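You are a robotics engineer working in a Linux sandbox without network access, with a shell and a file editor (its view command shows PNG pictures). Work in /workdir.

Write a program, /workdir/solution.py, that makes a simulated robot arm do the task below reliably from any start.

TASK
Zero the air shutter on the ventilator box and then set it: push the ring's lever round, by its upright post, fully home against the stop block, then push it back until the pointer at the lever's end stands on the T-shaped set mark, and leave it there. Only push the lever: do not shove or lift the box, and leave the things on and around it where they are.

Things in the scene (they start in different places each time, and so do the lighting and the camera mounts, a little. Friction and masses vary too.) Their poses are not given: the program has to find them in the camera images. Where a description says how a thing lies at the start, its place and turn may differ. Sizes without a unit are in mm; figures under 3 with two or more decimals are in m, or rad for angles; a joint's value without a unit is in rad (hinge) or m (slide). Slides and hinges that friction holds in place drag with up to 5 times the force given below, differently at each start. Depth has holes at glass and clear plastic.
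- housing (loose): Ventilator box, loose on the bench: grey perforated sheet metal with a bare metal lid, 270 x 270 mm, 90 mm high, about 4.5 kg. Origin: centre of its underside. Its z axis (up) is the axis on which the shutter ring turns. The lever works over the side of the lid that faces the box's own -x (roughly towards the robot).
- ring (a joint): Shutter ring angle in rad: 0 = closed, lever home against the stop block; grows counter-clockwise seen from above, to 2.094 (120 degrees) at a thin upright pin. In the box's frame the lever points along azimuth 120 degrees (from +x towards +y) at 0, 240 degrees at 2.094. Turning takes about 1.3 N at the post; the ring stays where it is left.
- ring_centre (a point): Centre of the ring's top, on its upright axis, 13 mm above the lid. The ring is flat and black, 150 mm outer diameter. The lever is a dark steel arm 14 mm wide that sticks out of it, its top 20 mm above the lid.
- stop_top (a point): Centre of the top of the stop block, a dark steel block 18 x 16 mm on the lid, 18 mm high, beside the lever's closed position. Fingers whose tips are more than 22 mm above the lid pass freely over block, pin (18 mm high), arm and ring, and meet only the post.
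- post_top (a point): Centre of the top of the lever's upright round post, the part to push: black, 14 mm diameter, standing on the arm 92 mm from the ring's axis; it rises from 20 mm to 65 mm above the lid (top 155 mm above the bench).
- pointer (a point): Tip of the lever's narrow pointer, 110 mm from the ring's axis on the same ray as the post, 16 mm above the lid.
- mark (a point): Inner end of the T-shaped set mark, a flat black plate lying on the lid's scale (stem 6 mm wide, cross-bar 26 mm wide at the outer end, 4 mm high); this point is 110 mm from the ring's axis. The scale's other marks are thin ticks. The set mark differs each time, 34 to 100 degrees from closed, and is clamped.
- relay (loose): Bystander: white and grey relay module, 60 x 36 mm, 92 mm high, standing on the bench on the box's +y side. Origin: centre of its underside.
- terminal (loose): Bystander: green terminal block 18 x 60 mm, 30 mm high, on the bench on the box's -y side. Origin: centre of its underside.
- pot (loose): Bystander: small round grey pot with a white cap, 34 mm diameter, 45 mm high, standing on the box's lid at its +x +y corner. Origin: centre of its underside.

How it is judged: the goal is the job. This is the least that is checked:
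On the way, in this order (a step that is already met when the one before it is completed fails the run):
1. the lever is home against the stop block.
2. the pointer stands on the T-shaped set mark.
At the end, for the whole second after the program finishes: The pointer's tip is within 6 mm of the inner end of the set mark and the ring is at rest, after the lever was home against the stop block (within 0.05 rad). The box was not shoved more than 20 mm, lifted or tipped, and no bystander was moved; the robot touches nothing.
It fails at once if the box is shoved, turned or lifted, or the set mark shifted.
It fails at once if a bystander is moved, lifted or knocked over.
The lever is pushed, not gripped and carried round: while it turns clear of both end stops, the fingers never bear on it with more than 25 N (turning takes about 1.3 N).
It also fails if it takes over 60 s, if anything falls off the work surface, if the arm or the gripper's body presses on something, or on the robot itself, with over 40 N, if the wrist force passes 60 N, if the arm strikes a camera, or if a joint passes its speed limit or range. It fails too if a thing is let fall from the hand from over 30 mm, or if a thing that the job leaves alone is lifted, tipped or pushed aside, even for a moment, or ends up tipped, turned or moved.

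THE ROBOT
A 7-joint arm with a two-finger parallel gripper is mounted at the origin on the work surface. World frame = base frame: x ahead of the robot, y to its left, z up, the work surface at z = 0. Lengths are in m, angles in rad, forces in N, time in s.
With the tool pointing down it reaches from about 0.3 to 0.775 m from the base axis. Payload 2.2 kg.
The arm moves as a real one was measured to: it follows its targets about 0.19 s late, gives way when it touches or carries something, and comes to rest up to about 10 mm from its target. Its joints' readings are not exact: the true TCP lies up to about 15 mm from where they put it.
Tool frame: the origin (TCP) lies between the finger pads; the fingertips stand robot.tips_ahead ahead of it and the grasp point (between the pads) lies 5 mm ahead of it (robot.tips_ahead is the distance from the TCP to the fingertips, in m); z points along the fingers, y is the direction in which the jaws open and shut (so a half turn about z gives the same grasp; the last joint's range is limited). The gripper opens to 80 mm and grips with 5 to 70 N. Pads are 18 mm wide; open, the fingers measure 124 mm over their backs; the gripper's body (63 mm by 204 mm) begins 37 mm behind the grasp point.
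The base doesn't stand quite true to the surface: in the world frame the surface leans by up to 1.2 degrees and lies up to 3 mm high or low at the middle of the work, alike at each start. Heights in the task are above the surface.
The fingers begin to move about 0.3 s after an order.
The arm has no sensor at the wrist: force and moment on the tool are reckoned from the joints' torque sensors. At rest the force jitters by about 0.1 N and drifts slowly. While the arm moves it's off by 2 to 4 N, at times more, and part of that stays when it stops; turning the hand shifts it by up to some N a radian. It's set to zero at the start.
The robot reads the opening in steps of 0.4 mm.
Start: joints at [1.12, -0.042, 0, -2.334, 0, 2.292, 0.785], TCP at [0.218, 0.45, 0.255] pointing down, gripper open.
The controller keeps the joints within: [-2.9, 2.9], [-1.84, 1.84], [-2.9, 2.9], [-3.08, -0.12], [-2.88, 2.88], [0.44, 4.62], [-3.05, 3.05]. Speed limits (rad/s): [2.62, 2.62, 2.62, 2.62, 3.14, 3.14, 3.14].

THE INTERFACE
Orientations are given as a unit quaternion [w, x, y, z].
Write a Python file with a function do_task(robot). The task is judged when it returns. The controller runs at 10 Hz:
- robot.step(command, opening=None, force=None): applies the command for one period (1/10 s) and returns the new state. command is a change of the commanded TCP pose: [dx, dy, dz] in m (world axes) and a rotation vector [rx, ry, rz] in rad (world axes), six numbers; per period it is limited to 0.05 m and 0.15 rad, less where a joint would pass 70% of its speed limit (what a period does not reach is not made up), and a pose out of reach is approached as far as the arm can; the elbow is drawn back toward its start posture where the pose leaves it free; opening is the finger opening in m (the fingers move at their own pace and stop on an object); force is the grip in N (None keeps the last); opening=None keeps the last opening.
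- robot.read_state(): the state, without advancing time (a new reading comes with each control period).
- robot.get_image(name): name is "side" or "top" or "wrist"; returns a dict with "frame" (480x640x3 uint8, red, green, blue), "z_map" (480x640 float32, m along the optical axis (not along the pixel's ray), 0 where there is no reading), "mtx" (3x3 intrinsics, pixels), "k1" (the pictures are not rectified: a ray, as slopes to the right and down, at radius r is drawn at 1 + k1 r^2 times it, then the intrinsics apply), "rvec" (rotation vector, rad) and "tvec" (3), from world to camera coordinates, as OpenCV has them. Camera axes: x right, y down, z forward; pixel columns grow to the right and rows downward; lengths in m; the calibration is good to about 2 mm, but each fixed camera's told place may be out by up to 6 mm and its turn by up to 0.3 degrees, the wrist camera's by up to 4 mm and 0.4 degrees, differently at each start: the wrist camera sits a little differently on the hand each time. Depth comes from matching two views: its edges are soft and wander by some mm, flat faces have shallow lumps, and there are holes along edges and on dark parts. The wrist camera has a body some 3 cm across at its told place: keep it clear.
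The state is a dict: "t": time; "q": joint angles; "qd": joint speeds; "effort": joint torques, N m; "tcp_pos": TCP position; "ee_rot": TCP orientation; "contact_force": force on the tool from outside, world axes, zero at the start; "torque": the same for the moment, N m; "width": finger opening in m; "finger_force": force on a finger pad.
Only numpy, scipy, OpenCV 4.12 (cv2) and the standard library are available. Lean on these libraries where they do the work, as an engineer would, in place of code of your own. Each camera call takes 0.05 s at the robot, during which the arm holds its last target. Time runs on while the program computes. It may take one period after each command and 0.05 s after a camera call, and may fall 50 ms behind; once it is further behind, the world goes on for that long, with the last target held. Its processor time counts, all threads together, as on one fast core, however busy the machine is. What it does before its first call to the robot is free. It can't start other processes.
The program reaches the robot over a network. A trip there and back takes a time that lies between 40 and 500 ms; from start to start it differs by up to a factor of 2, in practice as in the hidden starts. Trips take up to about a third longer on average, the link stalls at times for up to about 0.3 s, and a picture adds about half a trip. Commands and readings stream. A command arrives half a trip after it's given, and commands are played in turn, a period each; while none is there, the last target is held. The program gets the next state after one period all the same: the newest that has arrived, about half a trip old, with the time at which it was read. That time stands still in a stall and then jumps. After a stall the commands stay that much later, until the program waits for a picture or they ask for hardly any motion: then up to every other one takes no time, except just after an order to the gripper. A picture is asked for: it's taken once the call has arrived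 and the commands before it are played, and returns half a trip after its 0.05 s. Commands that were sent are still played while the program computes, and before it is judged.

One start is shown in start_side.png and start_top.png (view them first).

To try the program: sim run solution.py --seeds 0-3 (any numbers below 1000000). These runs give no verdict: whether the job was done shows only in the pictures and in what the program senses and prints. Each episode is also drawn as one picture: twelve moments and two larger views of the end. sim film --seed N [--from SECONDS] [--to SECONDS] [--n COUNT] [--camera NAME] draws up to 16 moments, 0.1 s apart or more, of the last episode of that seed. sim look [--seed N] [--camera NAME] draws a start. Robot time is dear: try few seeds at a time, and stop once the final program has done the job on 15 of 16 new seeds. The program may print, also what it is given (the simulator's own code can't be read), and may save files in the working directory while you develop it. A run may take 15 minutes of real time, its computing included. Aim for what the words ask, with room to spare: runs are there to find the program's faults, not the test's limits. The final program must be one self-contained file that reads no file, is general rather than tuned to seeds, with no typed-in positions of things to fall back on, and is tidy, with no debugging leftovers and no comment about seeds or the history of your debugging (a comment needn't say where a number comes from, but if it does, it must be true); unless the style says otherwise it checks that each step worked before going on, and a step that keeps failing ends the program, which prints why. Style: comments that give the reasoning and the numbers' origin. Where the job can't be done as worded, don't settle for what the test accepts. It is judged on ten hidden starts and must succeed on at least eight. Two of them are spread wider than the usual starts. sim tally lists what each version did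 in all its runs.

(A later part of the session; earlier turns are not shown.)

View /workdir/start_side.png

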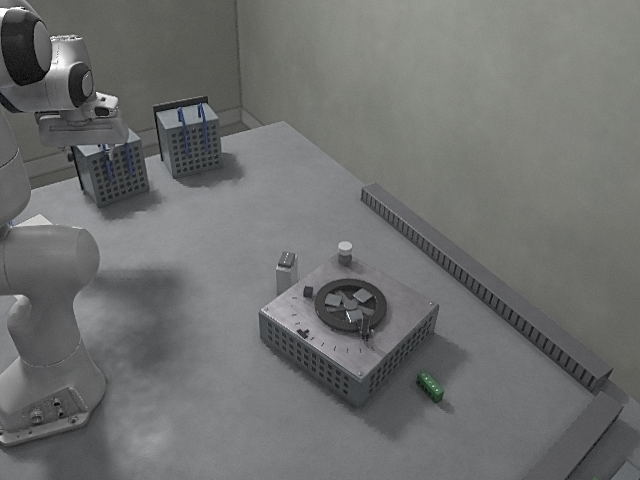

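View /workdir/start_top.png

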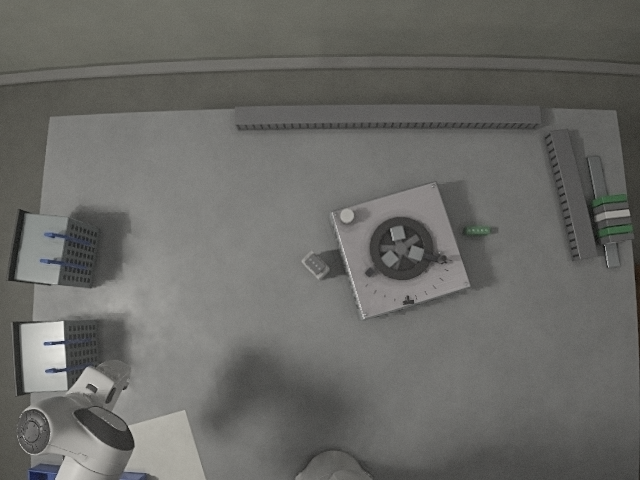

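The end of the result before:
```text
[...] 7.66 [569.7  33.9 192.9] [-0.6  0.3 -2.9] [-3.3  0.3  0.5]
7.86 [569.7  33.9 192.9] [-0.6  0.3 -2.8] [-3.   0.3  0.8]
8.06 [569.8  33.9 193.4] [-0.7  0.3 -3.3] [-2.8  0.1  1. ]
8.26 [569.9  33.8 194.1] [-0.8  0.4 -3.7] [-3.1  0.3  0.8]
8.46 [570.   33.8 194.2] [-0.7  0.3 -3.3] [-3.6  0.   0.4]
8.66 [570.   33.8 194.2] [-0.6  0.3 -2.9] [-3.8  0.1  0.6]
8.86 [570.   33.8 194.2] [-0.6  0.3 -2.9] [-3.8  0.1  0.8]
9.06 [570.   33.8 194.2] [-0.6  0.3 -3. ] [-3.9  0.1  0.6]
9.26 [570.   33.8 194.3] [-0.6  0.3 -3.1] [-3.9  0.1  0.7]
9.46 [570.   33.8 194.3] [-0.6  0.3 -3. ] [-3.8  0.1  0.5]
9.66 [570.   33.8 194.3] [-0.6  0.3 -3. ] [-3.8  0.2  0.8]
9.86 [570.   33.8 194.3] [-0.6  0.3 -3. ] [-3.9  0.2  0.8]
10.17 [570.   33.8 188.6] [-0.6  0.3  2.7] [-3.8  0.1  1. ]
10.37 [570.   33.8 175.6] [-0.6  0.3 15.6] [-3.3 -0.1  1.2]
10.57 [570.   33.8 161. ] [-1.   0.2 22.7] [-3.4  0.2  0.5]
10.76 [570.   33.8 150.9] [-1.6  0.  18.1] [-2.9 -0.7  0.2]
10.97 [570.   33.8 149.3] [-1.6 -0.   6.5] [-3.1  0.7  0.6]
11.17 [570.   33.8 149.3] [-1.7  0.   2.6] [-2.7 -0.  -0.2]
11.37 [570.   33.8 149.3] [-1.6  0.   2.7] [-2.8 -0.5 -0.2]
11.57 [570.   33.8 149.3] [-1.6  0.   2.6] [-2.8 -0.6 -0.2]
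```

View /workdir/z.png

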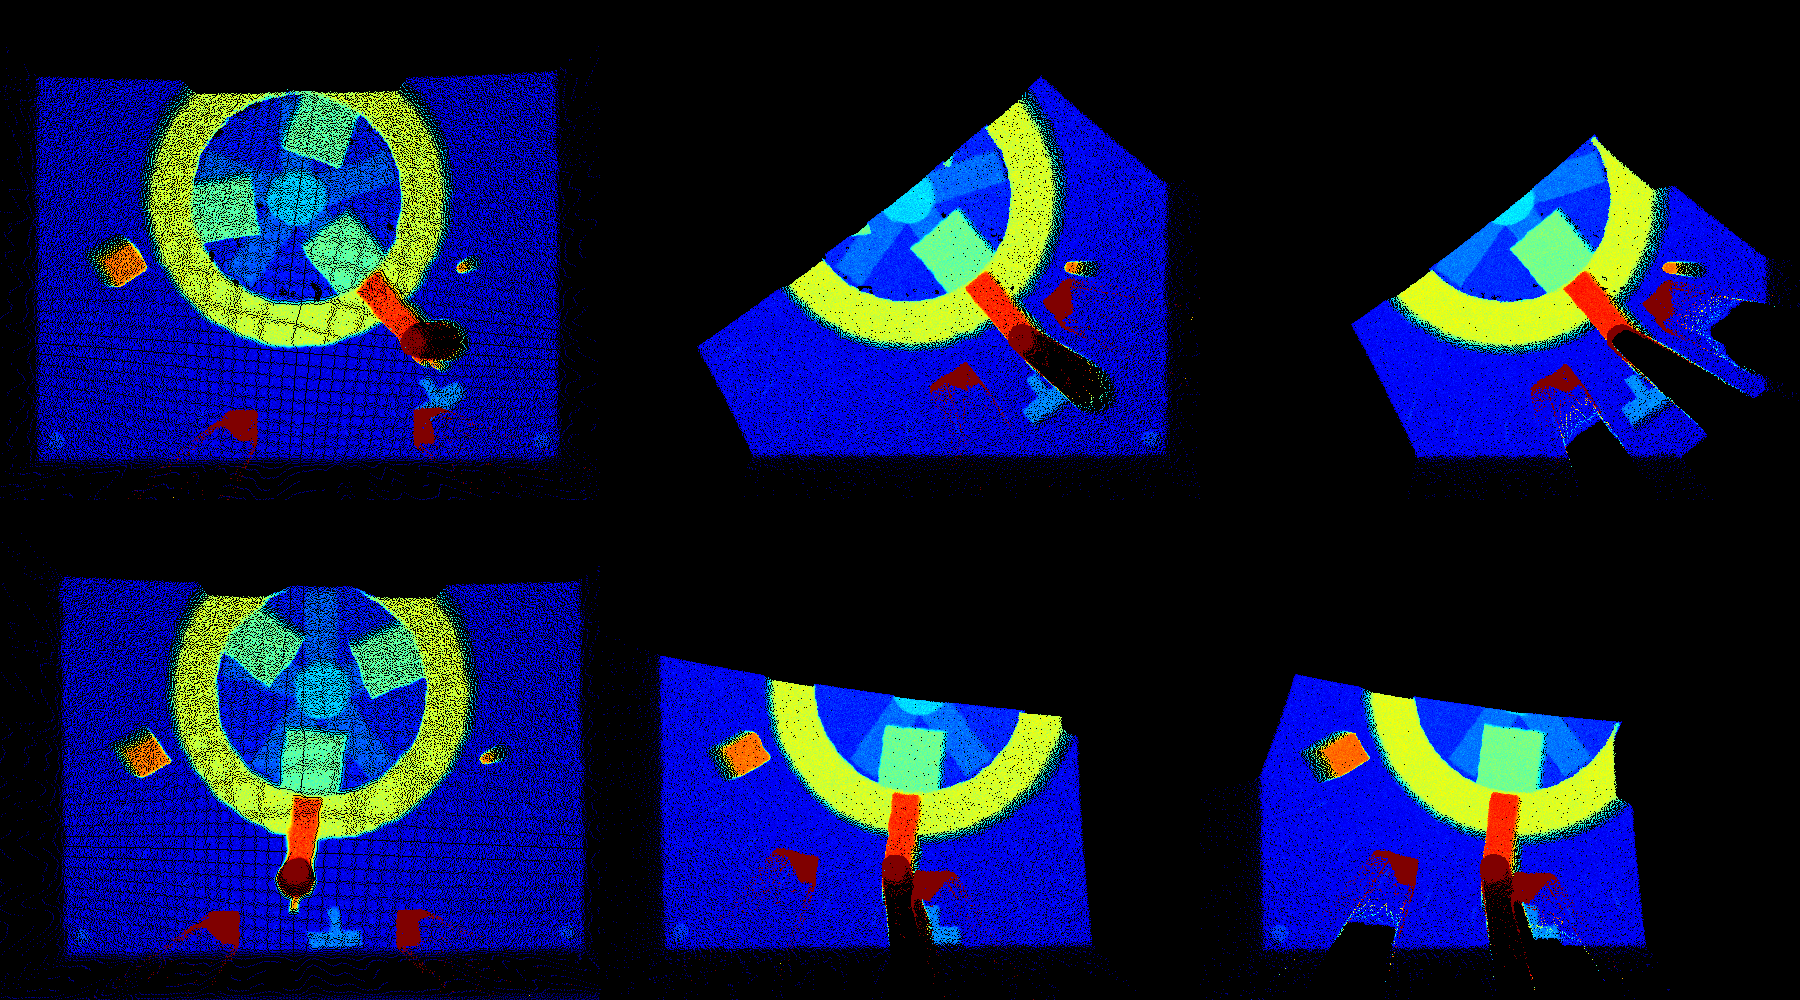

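```bash
cd /workdir; cat > solution.py <<'E'
"""Zero the ventilator's air shutter, then set it to the T-shaped mark.

The open jaws are lowered round the lever's post with room on both sides. One
pad pushes the post home, the other pushes it back; the jaws never close.

The top camera only finds the box. Everything finer comes from the wrist
camera's depth, as heights above the lid, which hardly depend on the lighting.
The joint readings' error changes as the hand turns, so the lever is pushed in
short legs, and ring and lever are measured afresh after each.

Units are m, rad, N and s. An "azimuth" is counted about the ring's axis from
the box's +x, counter-clockwise seen from above.
"""
from dataclasses import dataclass

import cv2
import numpy as np
from scipy.optimize import least_squares
from scipy.spatial.transform import Rotation

# Sizes from the task's description; heights are above the lid.
BOX_SIDE, BOX_HEIGHT = 0.270, 0.090
RING_RADIUS, RING_HEIGHT = 0.075, 0.013
ARM_WIDTH, ARM_HEIGHT = 0.014, 0.020
POST_ORBIT, POST_RADIUS, POST_HEIGHT = 0.092, 0.007, 0.065
POINTER_ORBIT = 0.110
STOP_HEIGHT = 0.018
MARK_HEIGHT, MARK_STEM, MARK_BAR = 0.004, 0.006, 0.026
HOME_AZIMUTH = np.radians(120)
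MARK_RANGE = np.radians([34, 100])

# Measured in wrist pictures.
STOP_TO_HOME = np.radians(10.0)   # from the middle of the block to the lever at home
MARK_BAR_FROM, MARK_END = 0.122, 0.130   # radii between which the cross-bar lies
PAD_FACE = 0.008                  # tool x of the fingers' side that faces the camera

# 13 mm of room on either side of the post, several times the aiming error.
OPENING = 0.040
PLAY = OPENING / 2 - POST_RADIUS
# Fingertip heights. At 40 mm they are 18 mm above the 22 mm they must clear,
# overlap the post by 25 mm, and the gripper's body is 20 mm above the post.
PUSH_HEIGHT = 0.040
HOVER_HEIGHT = POST_HEIGHT + 0.025

LEG = np.radians(35)    # longest push between two pictures
SHORT_OF = 0.005        # a long leg ends this far before its goal
SET_AIM = 0.0008        # pointer error at which the pushing stops
SET_ACCEPT = 0.003      # pointer error accepted in the last look: half the 6 mm allowed
FORCE_RISE_LIMIT = 14.0
PERIOD = 0.1
UP = np.array([0.0, 0.0, 1.0])


class Failure(Exception):
    """A step did not work; the message says why."""


def radial(azimuth):
    return np.array([np.cos(azimuth), np.sin(azimuth), 0.0])


def polar(points):
    """Radius and azimuth (0 to 2 pi, so the lever's range has no seam)."""
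    x, y = points[..., 0], points[..., 1]
    return np.hypot(x, y), np.arctan2(y, x) % (2 * np.pi)


def beyond(value, band):
    """The part of value that lies outside +-band."""
    return value - np.clip(value, -band, band)


@dataclass
class Frame:
    """A pose in the world. The lid's frame has its origin on the ring's axis."""
    origin: np.ndarray
    rotation: Rotation

    def local(self, points):
        return (points - self.origin) @ self.rotation.as_matrix()

    def world(self, points):
        return self.origin + self.rotation.apply(points)


# ---------------------------------------------------------------- perception

def camera_frame(image):
    rotation = Rotation.from_rotvec(np.ravel(image["rvec"])).inv()
    return Frame(-rotation.apply(np.ravel(image["tvec"])), rotation)


def pixel_rays(image):
    """Each pixel's ray in camera axes, scaled to unit depth."""
    rows, cols = np.indices(image["z_map"].shape, dtype=np.float32)
    slopes = cv2.undistortPoints(np.dstack([cols, rows]).reshape(-1, 1, 2),
                                 np.asarray(image["mtx"]), np.array([image["k1"], 0, 0, 0]))
    return np.dstack([slopes.reshape(*rows.shape, 2), np.ones_like(rows)])


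def point_cloud(image, rays, camera):
    """World point of each pixel; NaN in holes too big for the median to fill."""
    depth = cv2.medianBlur(np.asarray(image["z_map"], np.float32), 5)
    depth[depth <= 0] = np.nan
    return camera.origin + (rays * depth[..., None]) @ camera.rotation.as_matrix().T


def find_box(image):
    """The lid's frame, to about a centimetre, from the top camera."""
    points = point_cloud(image, pixel_rays(image), camera_frame(image)).reshape(-1, 3)
    # From below the lid to above the ring, with room for the bench's lean.
    level = points[np.abs(points[:, 2] - BOX_HEIGHT - 0.005) < 0.03]
    cell = 0.004
    xs, ys = np.arange(0.1, 1.1, cell), np.arange(-0.65, 0.65, cell)
    plan = (np.histogram2d(level[:, 0], level[:, 1], [xs, ys])[0] > 0).astype(np.float32)

    # A square with an empty rim is matched, so that the relay, which is as
    # high as the box and may stand close by, cannot pull the fit aside.
    half = 54   # cells; holds the turned square and its rim
    u, v = np.mgrid[-half:half + 1, -half:half + 1] * cell
    fits = []
    for yaw in np.radians(np.arange(-45, 45, 2)):
        c, s = np.cos(yaw), np.sin(yaw)
        outside = np.maximum(np.abs(c * u + s * v), np.abs(c * v - s * u)) - BOX_SIDE / 2
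        template = np.select([outside < 0, outside < 0.015], [1, -1]).astype(np.float32)
        _, score, _, (j, i) = cv2.minMaxLoc(cv2.matchTemplate(plan, template, cv2.TM_CCORR))
        fits.append((score, yaw, xs[i + half] + cell / 2, ys[j + half] + cell / 2))
    score, yaw, x, y = max(fits)
    if score < 0.6 * (BOX_SIDE / cell) ** 2:
        raise Failure("the top camera does not show the box")
    on_lid = polar(level - [x, y, 0])[0] < BOX_SIDE / 2
    origin = np.array([x, y, np.percentile(level[on_lid, 2], 35)])   # the ring is the upper part

    # A square looks alike every quarter turn; the pot marks the +x +y corner.
    offsets = points - origin
    radius = polar(offsets)[0]
    pot = offsets[(np.abs(offsets[:, 2] - 0.045) < 0.015) & (np.abs(radius - 0.155) < 0.035)]
    heading = polar(np.median(pot, axis=0))[1] - np.pi / 4 if len(pot) > 20 else np.arctan2(y, x)
    yaw += np.round((heading - yaw) / (np.pi / 2)) * np.pi / 2
    return Frame(origin, Rotation.from_euler("z", yaw))


def fit_lid_plane(cloud, lid):
    """The frame moved and tilted onto the lid, keeping its heading."""
    points = lid.local(cloud[::4, ::4].reshape(-1, 3))
    radius = polar(points)[0]
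    points = points[(radius > 0.08) & (radius < 0.13) & (np.abs(points[:, 2]) < 0.035)]
    if len(points) < 300:
        raise Failure("the wrist camera does not show the lid")
    design = np.c_[points[:, :2], np.ones(len(points))]
    plane = np.array([0, 0, np.median(points[:, 2])])
    for band in (0.007, 0.004, 0.002, 0.0015):   # sheds the parts that stand on the lid
        flat = np.abs(points[:, 2] - design @ plane) < band
        plane = np.linalg.lstsq(design[flat], points[flat, 2], rcond=None)[0]
    return Frame(lid.world(plane[2] * UP),
                 lid.rotation * Rotation.from_rotvec([plane[1], -plane[0], 0]))


def fit_ring_centre(points, eye):
    """Where the ring's axis is, from its outer edge; all in the lid's frame."""
    height = np.nan_to_num(points[..., 2]).astype(np.float32)
    # The soft edge is truest at half height. Only steps from the lid up to the
    # ring's level count, which leaves out the lever, the block and the fingers.
    raised = (height > RING_HEIGHT / 2).astype(np.uint8)
    near = np.ones((11, 11), np.uint8)
    edge = points[(raised > cv2.erode(raised, None))
                  & (np.abs(cv2.dilate(height, near) - RING_HEIGHT) < 0.0025)
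                  & (cv2.erode(height, near) < 0.002)]
    # Slide each point along its ray onto the plane of the ring's top.
    edge = (eye + (edge - eye) * ((RING_HEIGHT - eye[2]) / (edge[:, 2:] - eye[2])))[::3, :2]

    def misfit(centre):
        return np.linalg.norm(edge - centre[..., None, :], axis=-1) - RING_RADIUS

    # A vote over +-30 mm first, so that the inner edge cannot trap the fit.
    centres = np.mgrid[-15:16, -15:16].reshape(2, -1).T * 0.002
    votes = np.sum(np.abs(misfit(centres)) < 0.002, axis=1)
    if votes.max() < 50:
        raise Failure("the wrist camera does not show the ring")
    centre = centres[votes.argmax()]
    edge = edge[np.abs(misfit(centre)) < 0.004]
    fit = least_squares(misfit, centre, loss="soft_l1", f_scale=0.0005, x_scale=0.001, gtol=None)
    return np.append(fit.x, 0.0)


class View:
    """One wrist picture as points in the lid's frame, and what they show."""

    def __init__(self, cloud, eye, lid_guess):
        lid = fit_lid_plane(cloud, lid_guess)
        points = lid.local(cloud)
        centre = fit_ring_centre(points, lid.local(eye))
        self.lid = Frame(lid.world(centre), lid.rotation)
        points = points[np.abs(points[..., 2] - 0.03) < 0.04] - centre
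        self.radius, self.azimuth = polar(points)
        self.height = points[:, 2]
        self.lever = self._lever()

    def _between(self, inner, outer):
        return (self.radius > inner) & (self.radius < outer)

    def _middle(self, chosen, half_width, name):
        """Azimuth midway between the two sides of a part's flat top."""
        azimuth, radius = self.azimuth[chosen], self.radius[chosen]
        if len(azimuth) < 100:
            raise Failure(f"the wrist camera does not show the {name}")
        middle = np.median(azimuth)
        for _ in range(2):
            across = radius * np.sin(azimuth - middle)
            low, high = np.percentile(across[np.abs(across) < half_width + 0.004], [4, 96])
            middle += (low + high) / 2 / np.median(radius)
        if not 1.2 * half_width < high - low < 2.4 * half_width:
            raise Failure(f"what should be the {name} is {1000 * (high - low):.0f} mm wide")
        return middle

    def _lever(self):
        """The lever's azimuth, from where its arm crosses the ring: neither
        the post nor the fingers ever hide that stretch."""
        top = self._between(0.058, 0.074) & (np.abs(self.height - ARM_HEIGHT) < 0.0035)
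        return self._middle(top, ARM_WIDTH / 2, "lever")

    def home(self):
        """The azimuth that the lever has when it lies against the stop block."""
        top = (self._between(0.080, 0.104) & (np.abs(self.height - STOP_HEIGHT) < 0.003)
               & (np.abs(self.azimuth - HOME_AZIMUTH + STOP_TO_HOME) < np.radians(14))
               & (self.radius * np.abs(self.azimuth - self.lever) > ARM_WIDTH / 2 + 0.001))
        return self._middle(top, 0.009, "stop block") + STOP_TO_HOME

    def mark(self):
        """The set mark's azimuth: where a T covers most raised and least bare lid."""
        low = self._between(POINTER_ORBIT + 0.003, MARK_END) & (self.height < 2 * MARK_HEIGHT)
        radius, azimuth = self.radius[low], self.azimuth[low]
        vote = np.clip(2 * self.height[low] / MARK_HEIGHT - 1, -1, 1)
        half = np.where(radius > MARK_BAR_FROM, MARK_BAR, MARK_STEM) / 2 / radius
        # Each point votes for the interval of azimuths from which the T covers it.
        bins = np.radians(np.arange(0, 360, 0.05))
        score = np.cumsum(np.histogram(azimuth - half, bins, weights=vote)[0]
                          - np.histogram(azimuth + half, bins, weights=vote)[0])
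        # 10 degrees of slack on the range, for the top camera's idea of the heading.
        allowed = np.abs(bins[1:] - HOME_AZIMUTH - MARK_RANGE.mean()) < np.ptp(MARK_RANGE) / 2 + 0.17
        score = np.where(allowed, score, 0)
        if score.max() < 150:
            raise Failure("the wrist camera does not show the set mark")
        return np.average(bins[1:], weights=np.maximum(score - 0.7 * score.max(), 0))


# -------------------------------------------------------------------- motion

class Arm:
    """Smooth moves of the commanded pose, which the robot takes only as changes."""

    def __init__(self, robot):
        self.robot = robot
        self.state = robot.read_state()
        self.target = self.tool()

    def tool(self):
        return Frame(np.array(self.state["tcp_pos"]),
                     Rotation.from_quat(self.state["ee_rot"], scalar_first=True))

    def _command(self, pose):
        turn = pose.rotation * self.target.rotation.inv()
        self.state = self.robot.step(np.r_[pose.origin - self.target.origin, turn.as_rotvec()],
                                     opening=OPENING)
        self.target = pose

    def follow(self, path, rotation, length, speed, guarded=False):
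        """Lead the TCP along path(0..1) while turning to rotation. A guarded
        move ends early, and returns False, if the force on the tool rises."""
        start = self.target.rotation
        turn = (rotation * start.inv()).as_rotvec()
        # Easing peaks at 1.5 times the mean speed; a mean of 0.7 rad/s stays
        # well below the 1.5 rad/s at which commands would be cut short.
        steps = int(max(length / speed, np.linalg.norm(turn) / 0.7) / PERIOD) + 3
        force = np.array(self.state["contact_force"])
        for share in np.linspace(0, 1, steps + 1)[1:]:
            share = share * share * (3 - 2 * share)
            self._command(Frame(path(share), Rotation.from_rotvec(share * turn) * start))
            if guarded and np.linalg.norm(self.state["contact_force"] - force) > FORCE_RISE_LIMIT:
                return False
        return True

    def move(self, pose, speed, guarded=False):
        start, shift = self.target.origin, pose.origin - self.target.origin
        return self.follow(lambda share: start + share * shift, pose.rotation,
                           np.linalg.norm(shift), speed, guarded)

    def shift(self, offset, speed, guarded=False):
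        return self.move(Frame(self.target.origin + offset, self.target.rotation), speed, guarded)

    def rest(self):
        """Wait out the arm's 0.19 s lag twice over, then until the joints are still."""
        for waited in range(1, 16):
            self._command(self.target)
            if waited >= 4 and np.abs(self.state["qd"]).max() < 0.015:
                return

    def picture(self):
        """A wrist picture at rest; the state is brought up to the same moment."""
        self.rest()
        image = self.robot.get_image("wrist")
        self.state = self.robot.read_state()
        return image


# ------------------------------------------------------------------- the job

class Job:
    def __init__(self, robot):
        self.arm = Arm(robot)
        self.tips_ahead = robot.tips_ahead
        self.lid = find_box(robot.get_image("top"))
        image, tool = robot.get_image("wrist"), self.arm.tool()
        camera = camera_frame(image)
        self.rays = pixel_rays(image)
        self.mount = tool.local(camera.origin)
        self.mount_error = None
        self.view = None

    def measure_mount_error(self, image):
        """The camera may sit 4 mm from its told place, much for an 18 mm pad.
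        It sees the pads, whose place on the tool is known, shifted by as much."""
        cloud = point_cloud(image, self.rays, camera_frame(image))
        x, y, z = self.arm.tool().local(cloud.reshape(-1, 3)).T
        pads = (np.abs(x) < 0.02) & (np.abs(y) < OPENING) & (np.abs(z - 0.002) < 0.006)
        left, right = y[pads & (y < 0)], y[pads & (y > 0)]
        if min(len(left), len(right)) < 200:
            raise Failure("the wrist camera does not show both fingers")
        return np.array([np.percentile(x[pads], 85) - PAD_FACE,
                         (np.percentile(left, 98) + np.percentile(right, 2)) / 2, 0.0])

    def look(self, read=lambda view: None):
        """Measure lid and lever anew and return read(view); three tries."""
        for _ in range(3):
            image = self.arm.picture()
            try:
                if self.mount_error is None:
                    self.mount_error = self.measure_mount_error(image)
                camera = camera_frame(image)
                camera.origin -= self.arm.tool().rotation.apply(self.mount_error)
                view = View(point_cloud(image, self.rays, camera), camera.origin, self.lid)
                reading = read(view)
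            except Failure as failure:
                trouble = failure
            else:
                self.view, self.lid = view, view.lid
                return reading
        raise trouble

    def survey(self, azimuth):
        """Look straight down on the scale; returns the azimuths of home and mark.

        From 270 mm the picture holds the whole scale and half the ring, and
        from above the post's orbit the post cannot hide the mark."""
        # The camera is pitched 19 degrees on the hand; the hand leans to undo that.
        rotation = self.lid.rotation * Rotation.from_euler(
            "ZYX", [azimuth - np.pi, np.radians(-19), np.pi])
        eye = self.lid.world(POST_ORBIT * radial(azimuth) + 0.27 * UP)
        self.arm.move(Frame(eye - rotation.apply(self.mount), rotation), speed=0.25)
        return self.look(lambda view: (view.home(), view.mark()))

    def hand_rotation(self, azimuth):
        """Fingers down, pads parallel to a lever at this azimuth, camera over the ring."""
        return self.lid.rotation * Rotation.from_euler("ZX", [azimuth - np.pi, np.pi])

    def over_post(self, tip_height):
        lever = self.view.lever
        place = POST_ORBIT * radial(lever) + (tip_height + self.tips_ahead) * UP
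        return Frame(self.lid.world(place), self.hand_rotation(lever))

    def straddle(self):
        """Bring the open jaws down round the post without touching it."""
        self.arm.move(self.over_post(HOVER_HEIGHT), speed=0.15)
        for _ in range(4):
            self.look()
            error = self.over_post(HOVER_HEIGHT).origin - self.arm.tool().origin
            if np.linalg.norm(error[:2]) < 0.006:   # under half the play
                break
            self.arm.shift(error, speed=0.05)
        else:
            raise Failure("the hand does not come to rest over the post")
        descent = self.over_post(PUSH_HEIGHT).origin - self.arm.tool().origin
        if not self.arm.shift(descent, speed=0.06, guarded=True):
            raise Failure("the fingers met something on the way down")
        self.look()

    def swing(self, turn, hand_azimuth, speed):
        """Carry the hand round the ring's axis by turn, putting its radius and
        height right on the way. All is relative to where the hand is, so the
        arm's steady following error drops out."""
        now = self.lid.local(self.arm.tool().origin)
        start = self.lid.local(self.arm.target.origin)
        radius, azimuth = polar(start)
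        # Small errors are left alone: chasing them would only jog the lever.
        outward = beyond(np.hypot(POST_ORBIT, PLAY) - polar(now)[0], 0.001)
        upward = beyond(PUSH_HEIGHT + self.tips_ahead - now[2], 0.002)

        def path(share):
            return self.lid.world((radius + share * outward) * radial(azimuth + share * turn)
                                  + (start[2] + share * upward) * UP)

        return self.arm.follow(path, self.hand_rotation(hand_azimuth),
                               abs(turn) * POST_ORBIT, speed, guarded=True)

    def hand_lead(self):
        """How far the middle of the jaws is counter-clockwise of the post."""
        return self.lid.local(self.arm.tool().origin) @ radial(self.view.lever + np.pi / 2)

    def push(self, turn):
        """Push the lever round by turn, with the pad that is behind it, and look."""
        side = np.sign(turn)
        # The room between pad and post is known to about 1 mm; err on the short side.
        room = max(PLAY + side * self.hand_lead() - 0.001, 0.0)
        speed = 0.06 if abs(turn) * POST_ORBIT > 2 * SHORT_OF else 0.025
        if not self.swing(turn + side * room / POST_ORBIT, self.view.lever + turn, speed):
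            raise Failure("the lever resists too much")
        self.look()

    def push_near(self, goal):
        """Push in equal legs until the lever is just short of goal."""
        for _ in range(8):
            before = self.view.lever
            way = beyond(goal - before, SHORT_OF / POST_ORBIT)
            if abs(way) * POST_ORBIT < SHORT_OF:
                return
            turn = way / np.ceil(abs(way) / LEG)
            self.push(turn)
            if abs(self.view.lever - before - turn) * POST_ORBIT > 0.02:
                raise Failure("the lever does not follow the finger")
        raise Failure("the lever does not get near its goal")

    def zero(self, home):
        """Push the lever against the block. The force reading is too rough to
        feel the block gently, so it is home when it is seen beside the block
        and a further small push no longer moves it."""
        self.push_near(home)
        for _ in range(8):
            before = self.view.lever
            gap = max(before - home, 0.0) * POST_ORBIT
            self.push(-(0.7 * gap + 0.002) / POST_ORBIT)
            moved = (before - self.view.lever) * POST_ORBIT
            # 0.025 rad is half of what counts as home.
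            if moved < 0.0005 and self.view.lever - home < 0.025:
                return
        raise Failure("the lever does not come home against the stop block")

    def set_to(self, mark):
        """Creep up on the mark; going 80% of the way each time avoids overshoot."""
        self.push_near(mark)
        for _ in range(8):
            error = mark - self.view.lever
            if abs(error) * POINTER_ORBIT < SET_AIM:
                return
            self.push(0.8 * error)

    def withdraw(self):
        """Back the pad off the post, so that it cannot drag it, then rise."""
        self.swing(-self.hand_lead() / POST_ORBIT, self.view.lever, speed=0.04)
        self.arm.rest()
        self.arm.shift((HOVER_HEIGHT - PUSH_HEIGHT) * UP, speed=0.1)

    def run(self):
        home, mark = self.survey(np.pi)
        self.straddle()
        self.zero(home)
        print(f"home: lever {np.degrees(self.view.lever - home):+.1f} degrees from the block")
        for attempt in range(3):
            if attempt:
                self.straddle()
            self.set_to(mark)
            self.withdraw()
            # Only from above are lever and mark both in plain sight.
            _, mark = self.survey(np.pi)
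            error = (self.view.lever - mark) * POINTER_ORBIT
            print(f"set: pointer {1000 * error:+.1f} mm from the mark")
            if abs(error) < SET_ACCEPT:
                return
        raise Failure("the pointer does not come to stand on the mark")


def do_task(robot):
    try:
        Job(robot).run()
    except Failure as failure:
        print("gave up:", failure)
E
cat > off.py <<'E'
import pickle,glob,time,numpy as np,solution as S
for f in sorted(glob.glob('d/p*.pkl')):
    t=time.process_time();l=S.find_box(pickle.load(open(f,'rb'))['top']);print(l.origin.round(3),l.rotation.as_euler('zyx',degrees=True)[0].round(1),round(time.process_time()-t,2))
for f in sorted(glob.glob('d/q*.pkl')):
    D=pickle.load(open(f,'rb'));lid=S.find_box(D['top']);rays=S.pixel_rays(D['w'][0][0])
    for im,s in D['w']:
        t=time.process_time();cam=S.camera_frame(im);v=S.View(S.point_cloud(im,rays,cam),cam.origin,lid);lid=v.lid;t=time.process_time()-t
        o=[]
        for g in (v.home,v.mark):
            try:o.append(np.degrees(g()).round(2))
            except S.Failure as e:o.append(str(e)[-20:])
        k=(v.height>.062)&(v.height<.068)&(np.abs(v.azimuth-v.lever)<.12)&(v.radius<.105)
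        print((lid.origin*1e3).round(1),'lever',np.degrees(v.lever).round(2),'post',np.degrees(v.azimuth[k].mean()).round(2),(v.radius[k].mean()*1e3).round(1),o,round(t,2))
        if im is D['w'][0][0]:
            m=v.mark();k=(v.height>.002)&(v.height<.006)&(np.abs(v.azimuth-m)<.13)&(v.radius>.105)
            al=v.radius[k]*np.cos(v.azimuth[k]-m);print('  mark along',np.histogram(al*1e3,np.arange(106,138,2))[0])
            h=v.home()-S.STOP_TO_HOME;k=(v.height>.015)&(v.height<.021)&(np.abs(v.azimuth-h)<.2)&(v.radius>.077)
            P=np.c_[v.radius[k]*np.cos(v.azimuth[k]-np.radians(120)),v.radius[k]*np.sin(v.azimuth[k]-np.radians(120))]*1e3
            print('  block',S.cv2.minAreaRect(P.astype('f4')))
E
python3 off.py
```

```text
[0.662 0.056 0.085] 23.0 0.11
[0.55  0.004 0.091] -9.0 0.09
[ 0.542 -0.04   0.094] -9.0 0.09
[ 0.514 -0.14   0.089] -33.0 0.09
[0.686 0.108 0.084] -9.0 0.09
[0.65  0.012 0.084] -1.0 0.09
[ 514.6 -139.2   99.4] lever 218.67 post 218.27 92.2 [np.float64(120.99), np.float64(214.07)] 0.05
  mark along [  9   6  23  54  45  40  43 125 189 175 171 149  35   0   0]
  block ((91.99449157714844, -15.23721694946289), (18.541475296020508, 16.92597770690918), 1.0803911685943604)
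[ 515.4 -142.9   99.2] lever 218.33 post 218.59 92.0 [np.float64(120.87), np.float64(213.42)] 0.04
[ 513.9 -142.7   98.6] lever 219.19 post 219.11 92.5 [' show the stop block', np.float64(214.32)] 0.04
[ 513.9 -142.8   98.7] lever 219.19 post 218.98 92.5 [' show the stop block', np.float64(214.25)] 0.05
[ 513.6 -142.8   98.5] lever 218.88 post 218.65 88.1 [' show the stop block', np.float64(214.08)] 0.05
[668.7  47.5  96.5] lever 171.77 post 171.7 92.4 [np.float64(120.54), np.float64(181.78)] 0.04
  mark along [  0   4  37  46  42  37  41  82 194 191 184 149   9   0   0]
  block ((92.32855987548828, -16.159683227539062), (16.288700103759766, 17.661880493164062), 87.37444305419922)
[670.1  47.7  96.6] lever 172.34 post 172.17 92.3 [np.float64(121.12), np.float64(181.53)] 0.04
[670.5  49.2  96.8] lever 171.89 post 171.8 92.4 [np.float64(120.89), np.float64(181.64)] 0.04
[670.6  49.2  96.8] lever 171.99 post 171.75 92.6 [np.float64(121.04), np.float64(181.66)] 0.04
[670.2  49.3  96.7] lever 171.45 post 171.43 91.9 [np.float64(120.93), np.float64(181.69)] 0.05
```

```bash
cd /workdir; sed -i 's/^STOP_TO_HOME = np.radians(10.0) /STOP_TO_HOME = np.radians(9.3)  /' solution.py
cat > wrap.py <<'E'

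import pickle as _pk
_do=do_task
_look=Job.look
def _l(self,read=lambda v:None):
    r=_look(self,read);s=self.arm.state;v=self.view;p=self.lid.local(self.arm.tool().origin);c=self.lid.local(self.arm.target.origin)
    t=self.lid.rotation.apply(radial(v.lever+np.pi/2));o=[]
    for g in (v.home,v.mark):
        try:o.append('%.2f'%np.degrees(g()))
        except Failure:o.append('-')
    print('%.1f lev %.2f lead %.1f cmdlead %.1f r %.1f tip %.1f Ft %.1f ff %.1f w %.1f'%(s['t'],np.degrees(v.lever),1e3*self.hand_lead(),1e3*c@radial(v.lever+np.pi/2),1e3*p@radial(v.lever),1e3*(p[2]-self.tips_ahead),s['contact_force']@t,s['finger_force'],1e3*s['width']),*o,(self.lid.origin*1e3).round(1),(self.mount_error[:2]*1e3).round(1) if r else '')
    return r
Job.look=_l
class _R:
    def __init__(s,r): s.r=r;s.tips_ahead=r.tips_ahead;s.log=[];s.ims=[]
    def step(s,c,**k): x=s.r.step(c,**k);s.log.append((c,x));return x
    def read_state(s): return s.r.read_state()
    def get_image(s,n): x=s.r.get_image(n);s.ims.append((n,x,s.r.read_state()));return x
def do_task(robot):
    r=_R(robot)
    try:_do(r)
    finally:
        n='/workdir/d/r_%d.pkl'%abs(r.ims[0][1]['tvec'][1]*1e5);print(n);_pk.dump((r.log,r.ims),open(n,'wb'))
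E
cat solution.py wrap.py > dev.py; sim run dev.py --seeds 0-1
```

```text
seed 0: ran (15.69 s, 0.38 s of it while the program computed)
  peaks (forces smoothed over 0.04 s; joint_speed as a share of its limit): {'wrist_N': 11.57, 'joint_speed': 0.38}
  printed:
    4.7 lev 218.70 lead -67.6 cmdlead -66.6 r 114.3 tip 154.7 Ft 8.3 ff 0.0 w 40.0 120.22 213.69 [ 515.2 -139.1   99.7] [-0.5 -0.1]
    7.7 lev 219.55 lead -4.2 cmdlead -3.4 r 92.1 tip 91.4 Ft 2.9 ff 0.0 w 40.0 - 214.33 [ 514.2 -142.    98.7] 
    10.5 lev 218.99 lead -0.8 cmdlead 1.3 r 94.8 tip 41.6 Ft 5.2 ff 0.0 w 40.0 - 214.12 [ 514.1 -142.4   98.5] 
    12.4 lev 196.85 lead -12.0 cmdlead -25.9 r 89.6 tip 41.6 Ft 12.2 ff 2.8 w 40.0 120.78 213.55 [ 515.4 -142.2   99. ] 
    14.3 lev 158.61 lead -13.3 cmdlead -28.5 r 93.1 tip 40.2 Ft 9.2 ff 2.7 w 40.0 120.00 - [ 515.6 -142.4   98.7] 
    gave up: the lever does not follow the finger
    /workdir/d/r_58951.pkl
seed 1: ran (16.01 s, 0.17 s of it while the program computed)
  peaks (forces smoothed over 0.04 s; joint_speed as a share of its limit): {'wrist_N': 28.34, 'joint_speed': 0.24}
  printed:
    4.4 lev 172.06 lead 23.3 cmdlead 25.1 r 136.6 tip 151.5 Ft -2.1 ff 0.0 w 40.0 119.88 181.61 [670.   43.9  96.5] [ 0.1 -4.2]
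    6.9 lev 171.89 lead -0.1 cmdlead 0.7 r 94.1 tip 89.0 Ft -2.0 ff 0.0 w 40.0 120.29 181.56 [671.3  44.9  96.7] 
    9.6 lev 171.59 lead 0.3 cmdlead 1.6 r 96.6 tip 43.9 Ft -1.4 ff 0.0 w 40.0 120.42 181.42 [671.2  45.2  96.5] 
    11.3 lev 154.66 lead -12.9 cmdlead -20.7 r 94.1 tip 43.8 Ft 3.3 ff 1.6 w 40.0 119.85 181.33 [671.7  45.6  96.9] 
    13.4 lev 118.87 lead -13.3 cmdlead -36.8 r 88.0 tip 40.0 Ft 13.9 ff 5.5 w 40.0 118.65 - [672.1  45.5  97.1] 
    gave up: the lever resists too much
    /workdir/d/r_58536.pkl
seed 0 drawn, picture: /workdir/pics/film_10_0.png
seed 1 drawn, picture: /workdir/pics/film_10_1.png
2 run
```

```bash
cd /workdir; cat > lg.py <<'E'
import pickle,sys,numpy as np
log,ims=pickle.load(open(sys.argv[1],'rb'));t0,t1=map(float,sys.argv[2:4]);cp=ims[0][2]['tcp_pos'].copy()
for c,s in log:
    cp=cp+c[:3]
    if t0<s['t']<t1:print('%.2f'%s['t'],(c[:3]*1e3).round(1),(s['tcp_pos']*1e3).round(1),((cp-s['tcp_pos'])*1e3).round(1),s['contact_force'].round(1),'ff %.2f'%s['finger_force'],'qd %.3f'%np.abs(s['qd']).max())
E
python3 lg.py d/r_58536.pkl 9.4 17; python3 lg.py d/r_58951.pkl 10.3 13
```

View /workdir/pics/film_10_1.png

```text
9.47 [0. 0. 0.] [576.7  22.  152.8] [ 5.6  0.  -2.7] [-3.6  0.5  1.3] ff 0.00 qd 0.015
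9.68 [-0.2  1.1 -0.1] [576.7  22.  152.8] [ 5.3  1.2 -2.8] [-3.6  0.6  1.5] ff 0.00 qd 0.006
9.78 [-0.6  3.2 -0.2] [576.7  22.1 152.8] [ 4.8  4.3 -3. ] [-4.6  0.   1.6] ff 0.00 qd 0.057
9.88 [-0.7  4.7 -0.3] [576.6  22.8 152.8] [ 4.1  8.3 -3.3] [-4.5 -0.2  0.1] ff 0.00 qd 0.186
9.98 [-0.5  5.9 -0.4] [576.6  24.5 152.7] [ 3.7 12.4 -3.6] [-3.8 -1.2 -0.8] ff 0.00 qd 0.340
10.08 [-0.1  6.5 -0.4] [576.4  27.5 152.7] [ 3.8 16.  -4. ] [-2.3 -1.3  0.5] ff 0.00 qd 0.476
10.18 [ 0.4  6.7 -0.4] [576.2  32.2 152.7] [ 4.4 18.  -4.4] [-2.  -0.6 -0.2] ff 0.00 qd 0.590
10.28 [ 0.9  6.4 -0.4] [575.8  38.4 152.6] [ 5.7 18.3 -4.7] [-5.  -3.8  1.2] ff 1.77 qd 0.652
10.38 [ 1.2  5.7 -0.3] [575.6  42.9 152.5] [ 7.  19.4 -4.9] [-4.1 -3.2  0.8] ff 1.56 qd 0.638
10.48 [ 1.2  4.5 -0.3] [575.7  47.5 152.3] [ 8.1 19.3 -5.1] [-4.1 -2.9  2.5] ff 1.68 qd 0.627
10.58 [ 0.9  3.  -0.2] [575.9  52.5 152.2] [ 8.8 17.4 -5.1] [-5.3 -3.   0.7] ff 1.75 qd 0.559
10.68 [ 0.4  1.1 -0.1] [576.2  57.2 152.1] [ 8.9 13.7 -5.1] [-6.8 -3.9  1.4] ff 1.76 qd 0.445
10.78 [0. 0. 0.] [576.5  61.  152. ] [ 8.6  9.9 -5. ] [-5.9 -3.1  2.7] ff 1.73 qd 0.281
10.88 [0. 0. 0.] [576.8  63.1 152. ] [ 8.3  7.8 -5. ] [-5.4 -2.6  1.9] ff 1.68 qd 0.128
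10.98 [0. 0. 0.] [576.9  63.5 152. ] [ 8.2  7.4 -4.9] [-6.7 -2.2  1.5] ff 1.38 qd 0.047
11.08 [0. 0. 0.] [577.   63.5 152. ] [ 8.2  7.4 -4.9] [-6.3 -2.1  1.3] ff 1.57 qd 0.022
11.18 [0. 0. 0.] [577.   63.6 152. ] [ 8.1  7.4 -5. ] [-6.3 -2.4  1.3] ff 1.62 qd 0.007
11.45 [ 0.3  0.9 -0. ] [577.   63.6 152. ] [ 8.4  8.3 -5. ] [-6.3 -3.   1.2] ff 1.61 qd 0.001
11.55 [ 0.8  2.5 -0.1] [577.1  63.6 152. ] [ 9.2 10.7 -5.1] [-6.4 -2.8  1.3] ff 1.66 qd 0.030
11.65 [ 1.4  3.8 -0.2] [577.2  63.6 152. ] [10.4 14.5 -5.3] [-7.2 -3.5  1.4] ff 1.72 qd 0.105
11.75 [ 2.1  4.8 -0.2] [577.5  64.2 152. ] [12.1 18.7 -5.4] [-8.5 -2.6  1. ] ff 1.85 qd 0.200
11.85 [ 2.8  5.4 -0.2] [578.   66.5 151.9] [14.4 21.8 -5.6] [-9.4 -4.7  3.2] ff 1.95 qd 0.301
11.95 [ 3.5  5.8 -0.2] [579.1  70.8 151.7] [16.8 23.3 -5.6] [-9.  -3.4  1.9] ff 1.96 qd 0.378
12.05 [ 4.1  5.8 -0.2] [581.1  76.5 151.2] [19.  23.4 -5.4] [-9.8 -3.3  2.7] ff 1.94 qd 0.443
12.15 [ 4.7  5.5 -0.2] [584.1  83.  150.7] [20.7 22.5 -5.1] [-9.3 -2.7  1.6] ff 1.89 qd 0.476
12.25 [ 5.   5.  -0.2] [587.8  89.6 150.2] [22.  20.9 -4.7] [-9.9 -2.7  1.8] ff 1.81 qd 0.491
12.35 [ 5.1  4.4 -0.2] [591.9  96.  149.7] [23.  18.9 -4.4] [-10.6  -2.2   0.8] ff 1.74 qd 0.487
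12.45 [ 4.9  3.6 -0.1] [596.5 101.8 149.3] [23.3 16.7 -4.2] [-10.5  -0.3   1.2] ff 1.68 qd 0.466
12.55 [ 4.3  2.8 -0.1] [601.4 106.9 149. ] [22.7 14.4 -3.9] [-9.7 -1.   1.3] ff 1.62 qd 0.427
12.65 [ 3.5  2.  -0.1] [606.3 111.1 148.6] [21.2 12.1 -3.6] [-11.1   0.7   1.6] ff 1.56 qd 0.374
12.74 [ 2.3  1.2 -0. ] [608.7 112.2 148.3] [21.2 12.3 -3.4] [-14.6  -1.1   1.2] ff 2.97 qd 0.292
12.85 [ 0.8  0.4 -0. ] [609.3 111.8 148.1] [21.4 13.1 -3.1] [-15.9  -1.9   2.8] ff 4.51 qd 0.220
12.95 [0. 0. 0.] [609.6 111.6 147.9] [21.1 13.3 -3. ] [-17.2  -2.8   3.7] ff 5.07 qd 0.136
13.05 [0. 0. 0.] [609.7 111.4 147.9] [21.  13.5 -2.9] [-17.5  -3.6   4.7] ff 5.29 qd 0.062
13.15 [0. 0. 0.] [609.8 111.4 147.8] [20.9 13.5 -2.9] [-17.7  -4.    4.6] ff 5.38 qd 0.027
13.25 [0. 0. 0.] [609.8 111.4 147.8] [20.9 13.5 -2.9] [-17.7  -3.7   4.7] ff 5.46 qd 0.009
13.47 [0.4 0.2 0. ] [609.8 111.4 147.8] [21.2 13.8 -2.9] [-17.3  -3.9   5. ] ff 5.53 qd 0.003
13.57 [1.  0.7 0. ] [609.8 111.4 147.8] [22.3 14.4 -2.9] [-17.4  -4.1   4.8] ff 5.63 qd 0.010
13.67 [1.6 1.  0. ] [609.9 111.4 147.8] [23.8 15.4 -2.9] [-17.5  -4.4   4.8] ff 5.93 qd 0.028
13.77 [2.1 1.2 0. ] [610.  111.3 147.8] [25.8 16.7 -2.8] [-18.   -4.4   3.7] ff 6.36 qd 0.051
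13.87 [2.4 1.3 0. ] [610.1 111.3 147.8] [28.1 18.  -2.7] [-19.5  -4.4   3.7] ff 6.90 qd 0.071
13.97 [2.7 1.4 0. ] [610.3 111.2 147.7] [30.6 19.5 -2.6] [-21.5  -4.8   4.2] ff 7.57 qd 0.091
14.07 [2.8 1.3 0. ] [610.5 111.1 147.6] [33.2 20.9 -2.5] [-22.9  -6.1   5.2] ff 8.30 qd 0.099
14.17 [2.8 1.2 0. ] [610.7 110.9 147.5] [35.7 22.2 -2.3] [-23.9  -6.4   6.1] ff 9.08 qd 0.106
14.27 [2.6 1.  0. ] [611.  110.8 147.4] [38.1 23.3 -2.2] [-25.4  -7.2   6. ] ff 9.86 qd 0.109
14.37 [2.3 0.8 0. ] [611.2 110.7 147.3] [40.2 24.3 -2. ] [-28.2  -7.8   6.2] ff 10.61 qd 0.103
14.47 [1.8 0.6 0. ] [611.4 110.5 147.1] [41.8 25.1 -1.8] [-29.3  -8.4   5.9] ff 11.27 qd 0.095
14.57 [1.2 0.4 0. ] [611.6 110.4 147. ] [42.9 25.6 -1.7] [-29.9  -8.3   6.4] ff 11.83 qd 0.084
14.66 [0.4 0.1 0. ] [611.7 110.3 146.9] [43.2 25.8 -1.6] [-30.8  -8.2   6.9] ff 12.21 qd 0.063
10.34 [0. 0. 0.] [ 418.8 -150.2  152.4] [ 4.  -1.7 -2.3] [ 3.8 -4.9  0.9] ff 0.00 qd 0.035
10.64 [-0.1  1.1 -0. ] [ 418.8 -150.2  152.4] [ 3.9 -0.6 -2.3] [ 3.9 -4.9  0.9] ff 0.00 qd 0.016
10.74 [-0.2  3.  -0.1] [ 418.8 -150.2  152.4] [ 3.7  2.3 -2.4] [ 4.  -4.7  0.9] ff 0.00 qd 0.013
10.84 [-0.2  4.5 -0.1] [ 418.9 -150.   152.4] [ 3.4  6.6 -2.5] [ 3.9 -4.5  1.4] ff 0.00 qd 0.025
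10.94 [ 0.1  5.7 -0.1] [ 419.2 -149.   152.4] [ 3.2 11.3 -2.6] [ 3.8 -4.4 -0.9] ff 0.00 qd 0.260
11.04 [ 0.6  6.6 -0.2] [ 420.2 -146.3  152.4] [ 2.8 15.2 -2.8] [ 4.1 -5.5 -0.2] ff 0.00 qd 0.455
11.14 [ 1.2  7.  -0.2] [ 421.6 -142.1  152.4] [ 2.6 18.  -2.9] [ 3.3 -5.3  0.1] ff 0.00 qd 0.599
11.24 [ 1.8  7.  -0.1] [ 423.  -137.   152.2] [ 2.9 20.  -2.9] [  0.5 -11.1   0.5] ff 3.34 qd 0.689
11.34 [ 2.2  6.7 -0.1] [ 423.9 -135.7  152.2] [ 4.3 25.4 -3.1] [  4.6 -11.1  -3.7] ff 2.86 qd 0.676
11.44 [ 2.5  6.  -0.1] [ 424.9 -133.1  152.2] [ 5.8 28.8 -3.1] [  3.3 -13.2  -1.8] ff 3.22 qd 0.741
11.54 [ 2.6  5.1 -0.1] [ 425.9 -128.7  151.9] [ 7.4 29.5 -2.9] [  0.2 -12.9   4.6] ff 3.83 qd 0.756
11.64 [ 2.2  3.9 -0.1] [ 426.9 -123.9  151.8] [ 8.6 28.6 -2.9] [ -2.7 -13.5   5.8] ff 4.01 qd 0.702
11.74 [ 1.6  2.5 -0. ] [ 428.1 -118.5  151.7] [ 9.  25.7 -2.8] [ -3.2 -14.6   6.1] ff 4.10 qd 0.618
11.84 [ 0.6  0.9 -0. ] [ 429.4 -113.3  151.6] [ 8.3 21.4 -2.7] [ -2.9 -14.1   5. ] ff 3.98 qd 0.491
11.94 [0. 0. 0.] [ 430.5 -108.9  151.6] [ 7.2 16.9 -2.7] [ -0.2 -13.    2.5] ff 3.57 qd 0.310
12.04 [0. 0. 0.] [ 431.3 -105.9  151.6] [ 6.4 14.  -2.7] [  1.6 -14.   -0.7] ff 3.13 qd 0.143
12.14 [0. 0. 0.] [ 431.5 -104.7  151.6] [ 6.1 12.7 -2.7] [  3.8 -14.1  -0.9] ff 2.88 qd 0.045
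12.24 [0. 0. 0.] [ 431.6 -104.6  151.5] [ 6.1 12.6 -2.7] [  4.3 -14.   -1.5] ff 2.78 qd 0.010
12.57 [ 0.6  0.9 -0. ] [ 431.6 -104.6  151.5] [ 6.6 13.5 -2.7] [  4.1 -13.8  -1.4] ff 2.77 qd 0.003
12.67 [ 1.6  2.5 -0. ] [ 431.6 -104.6  151.5] [ 8.2 16.  -2.7] [  4.  -13.8  -1.6] ff 2.78 qd 0.023
12.77 [ 2.6  3.7 -0. ] [ 431.8 -104.4  151.5] [10.7 19.5 -2.7] [  4.1 -13.1  -1.1] ff 2.86 qd 0.087
12.87 [ 3.5  4.5 -0. ] [ 432.3 -103.1  151.5] [13.7 22.7 -2.8] [  2.9 -14.9  -0.2] ff 3.00 qd 0.181
12.97 [ 4.4  4.9 -0. ] [ 433.4 -100.2  151.5] [17.  24.7 -2.7] [  1.9 -15.2   0.6] ff 3.16 qd 0.270
```

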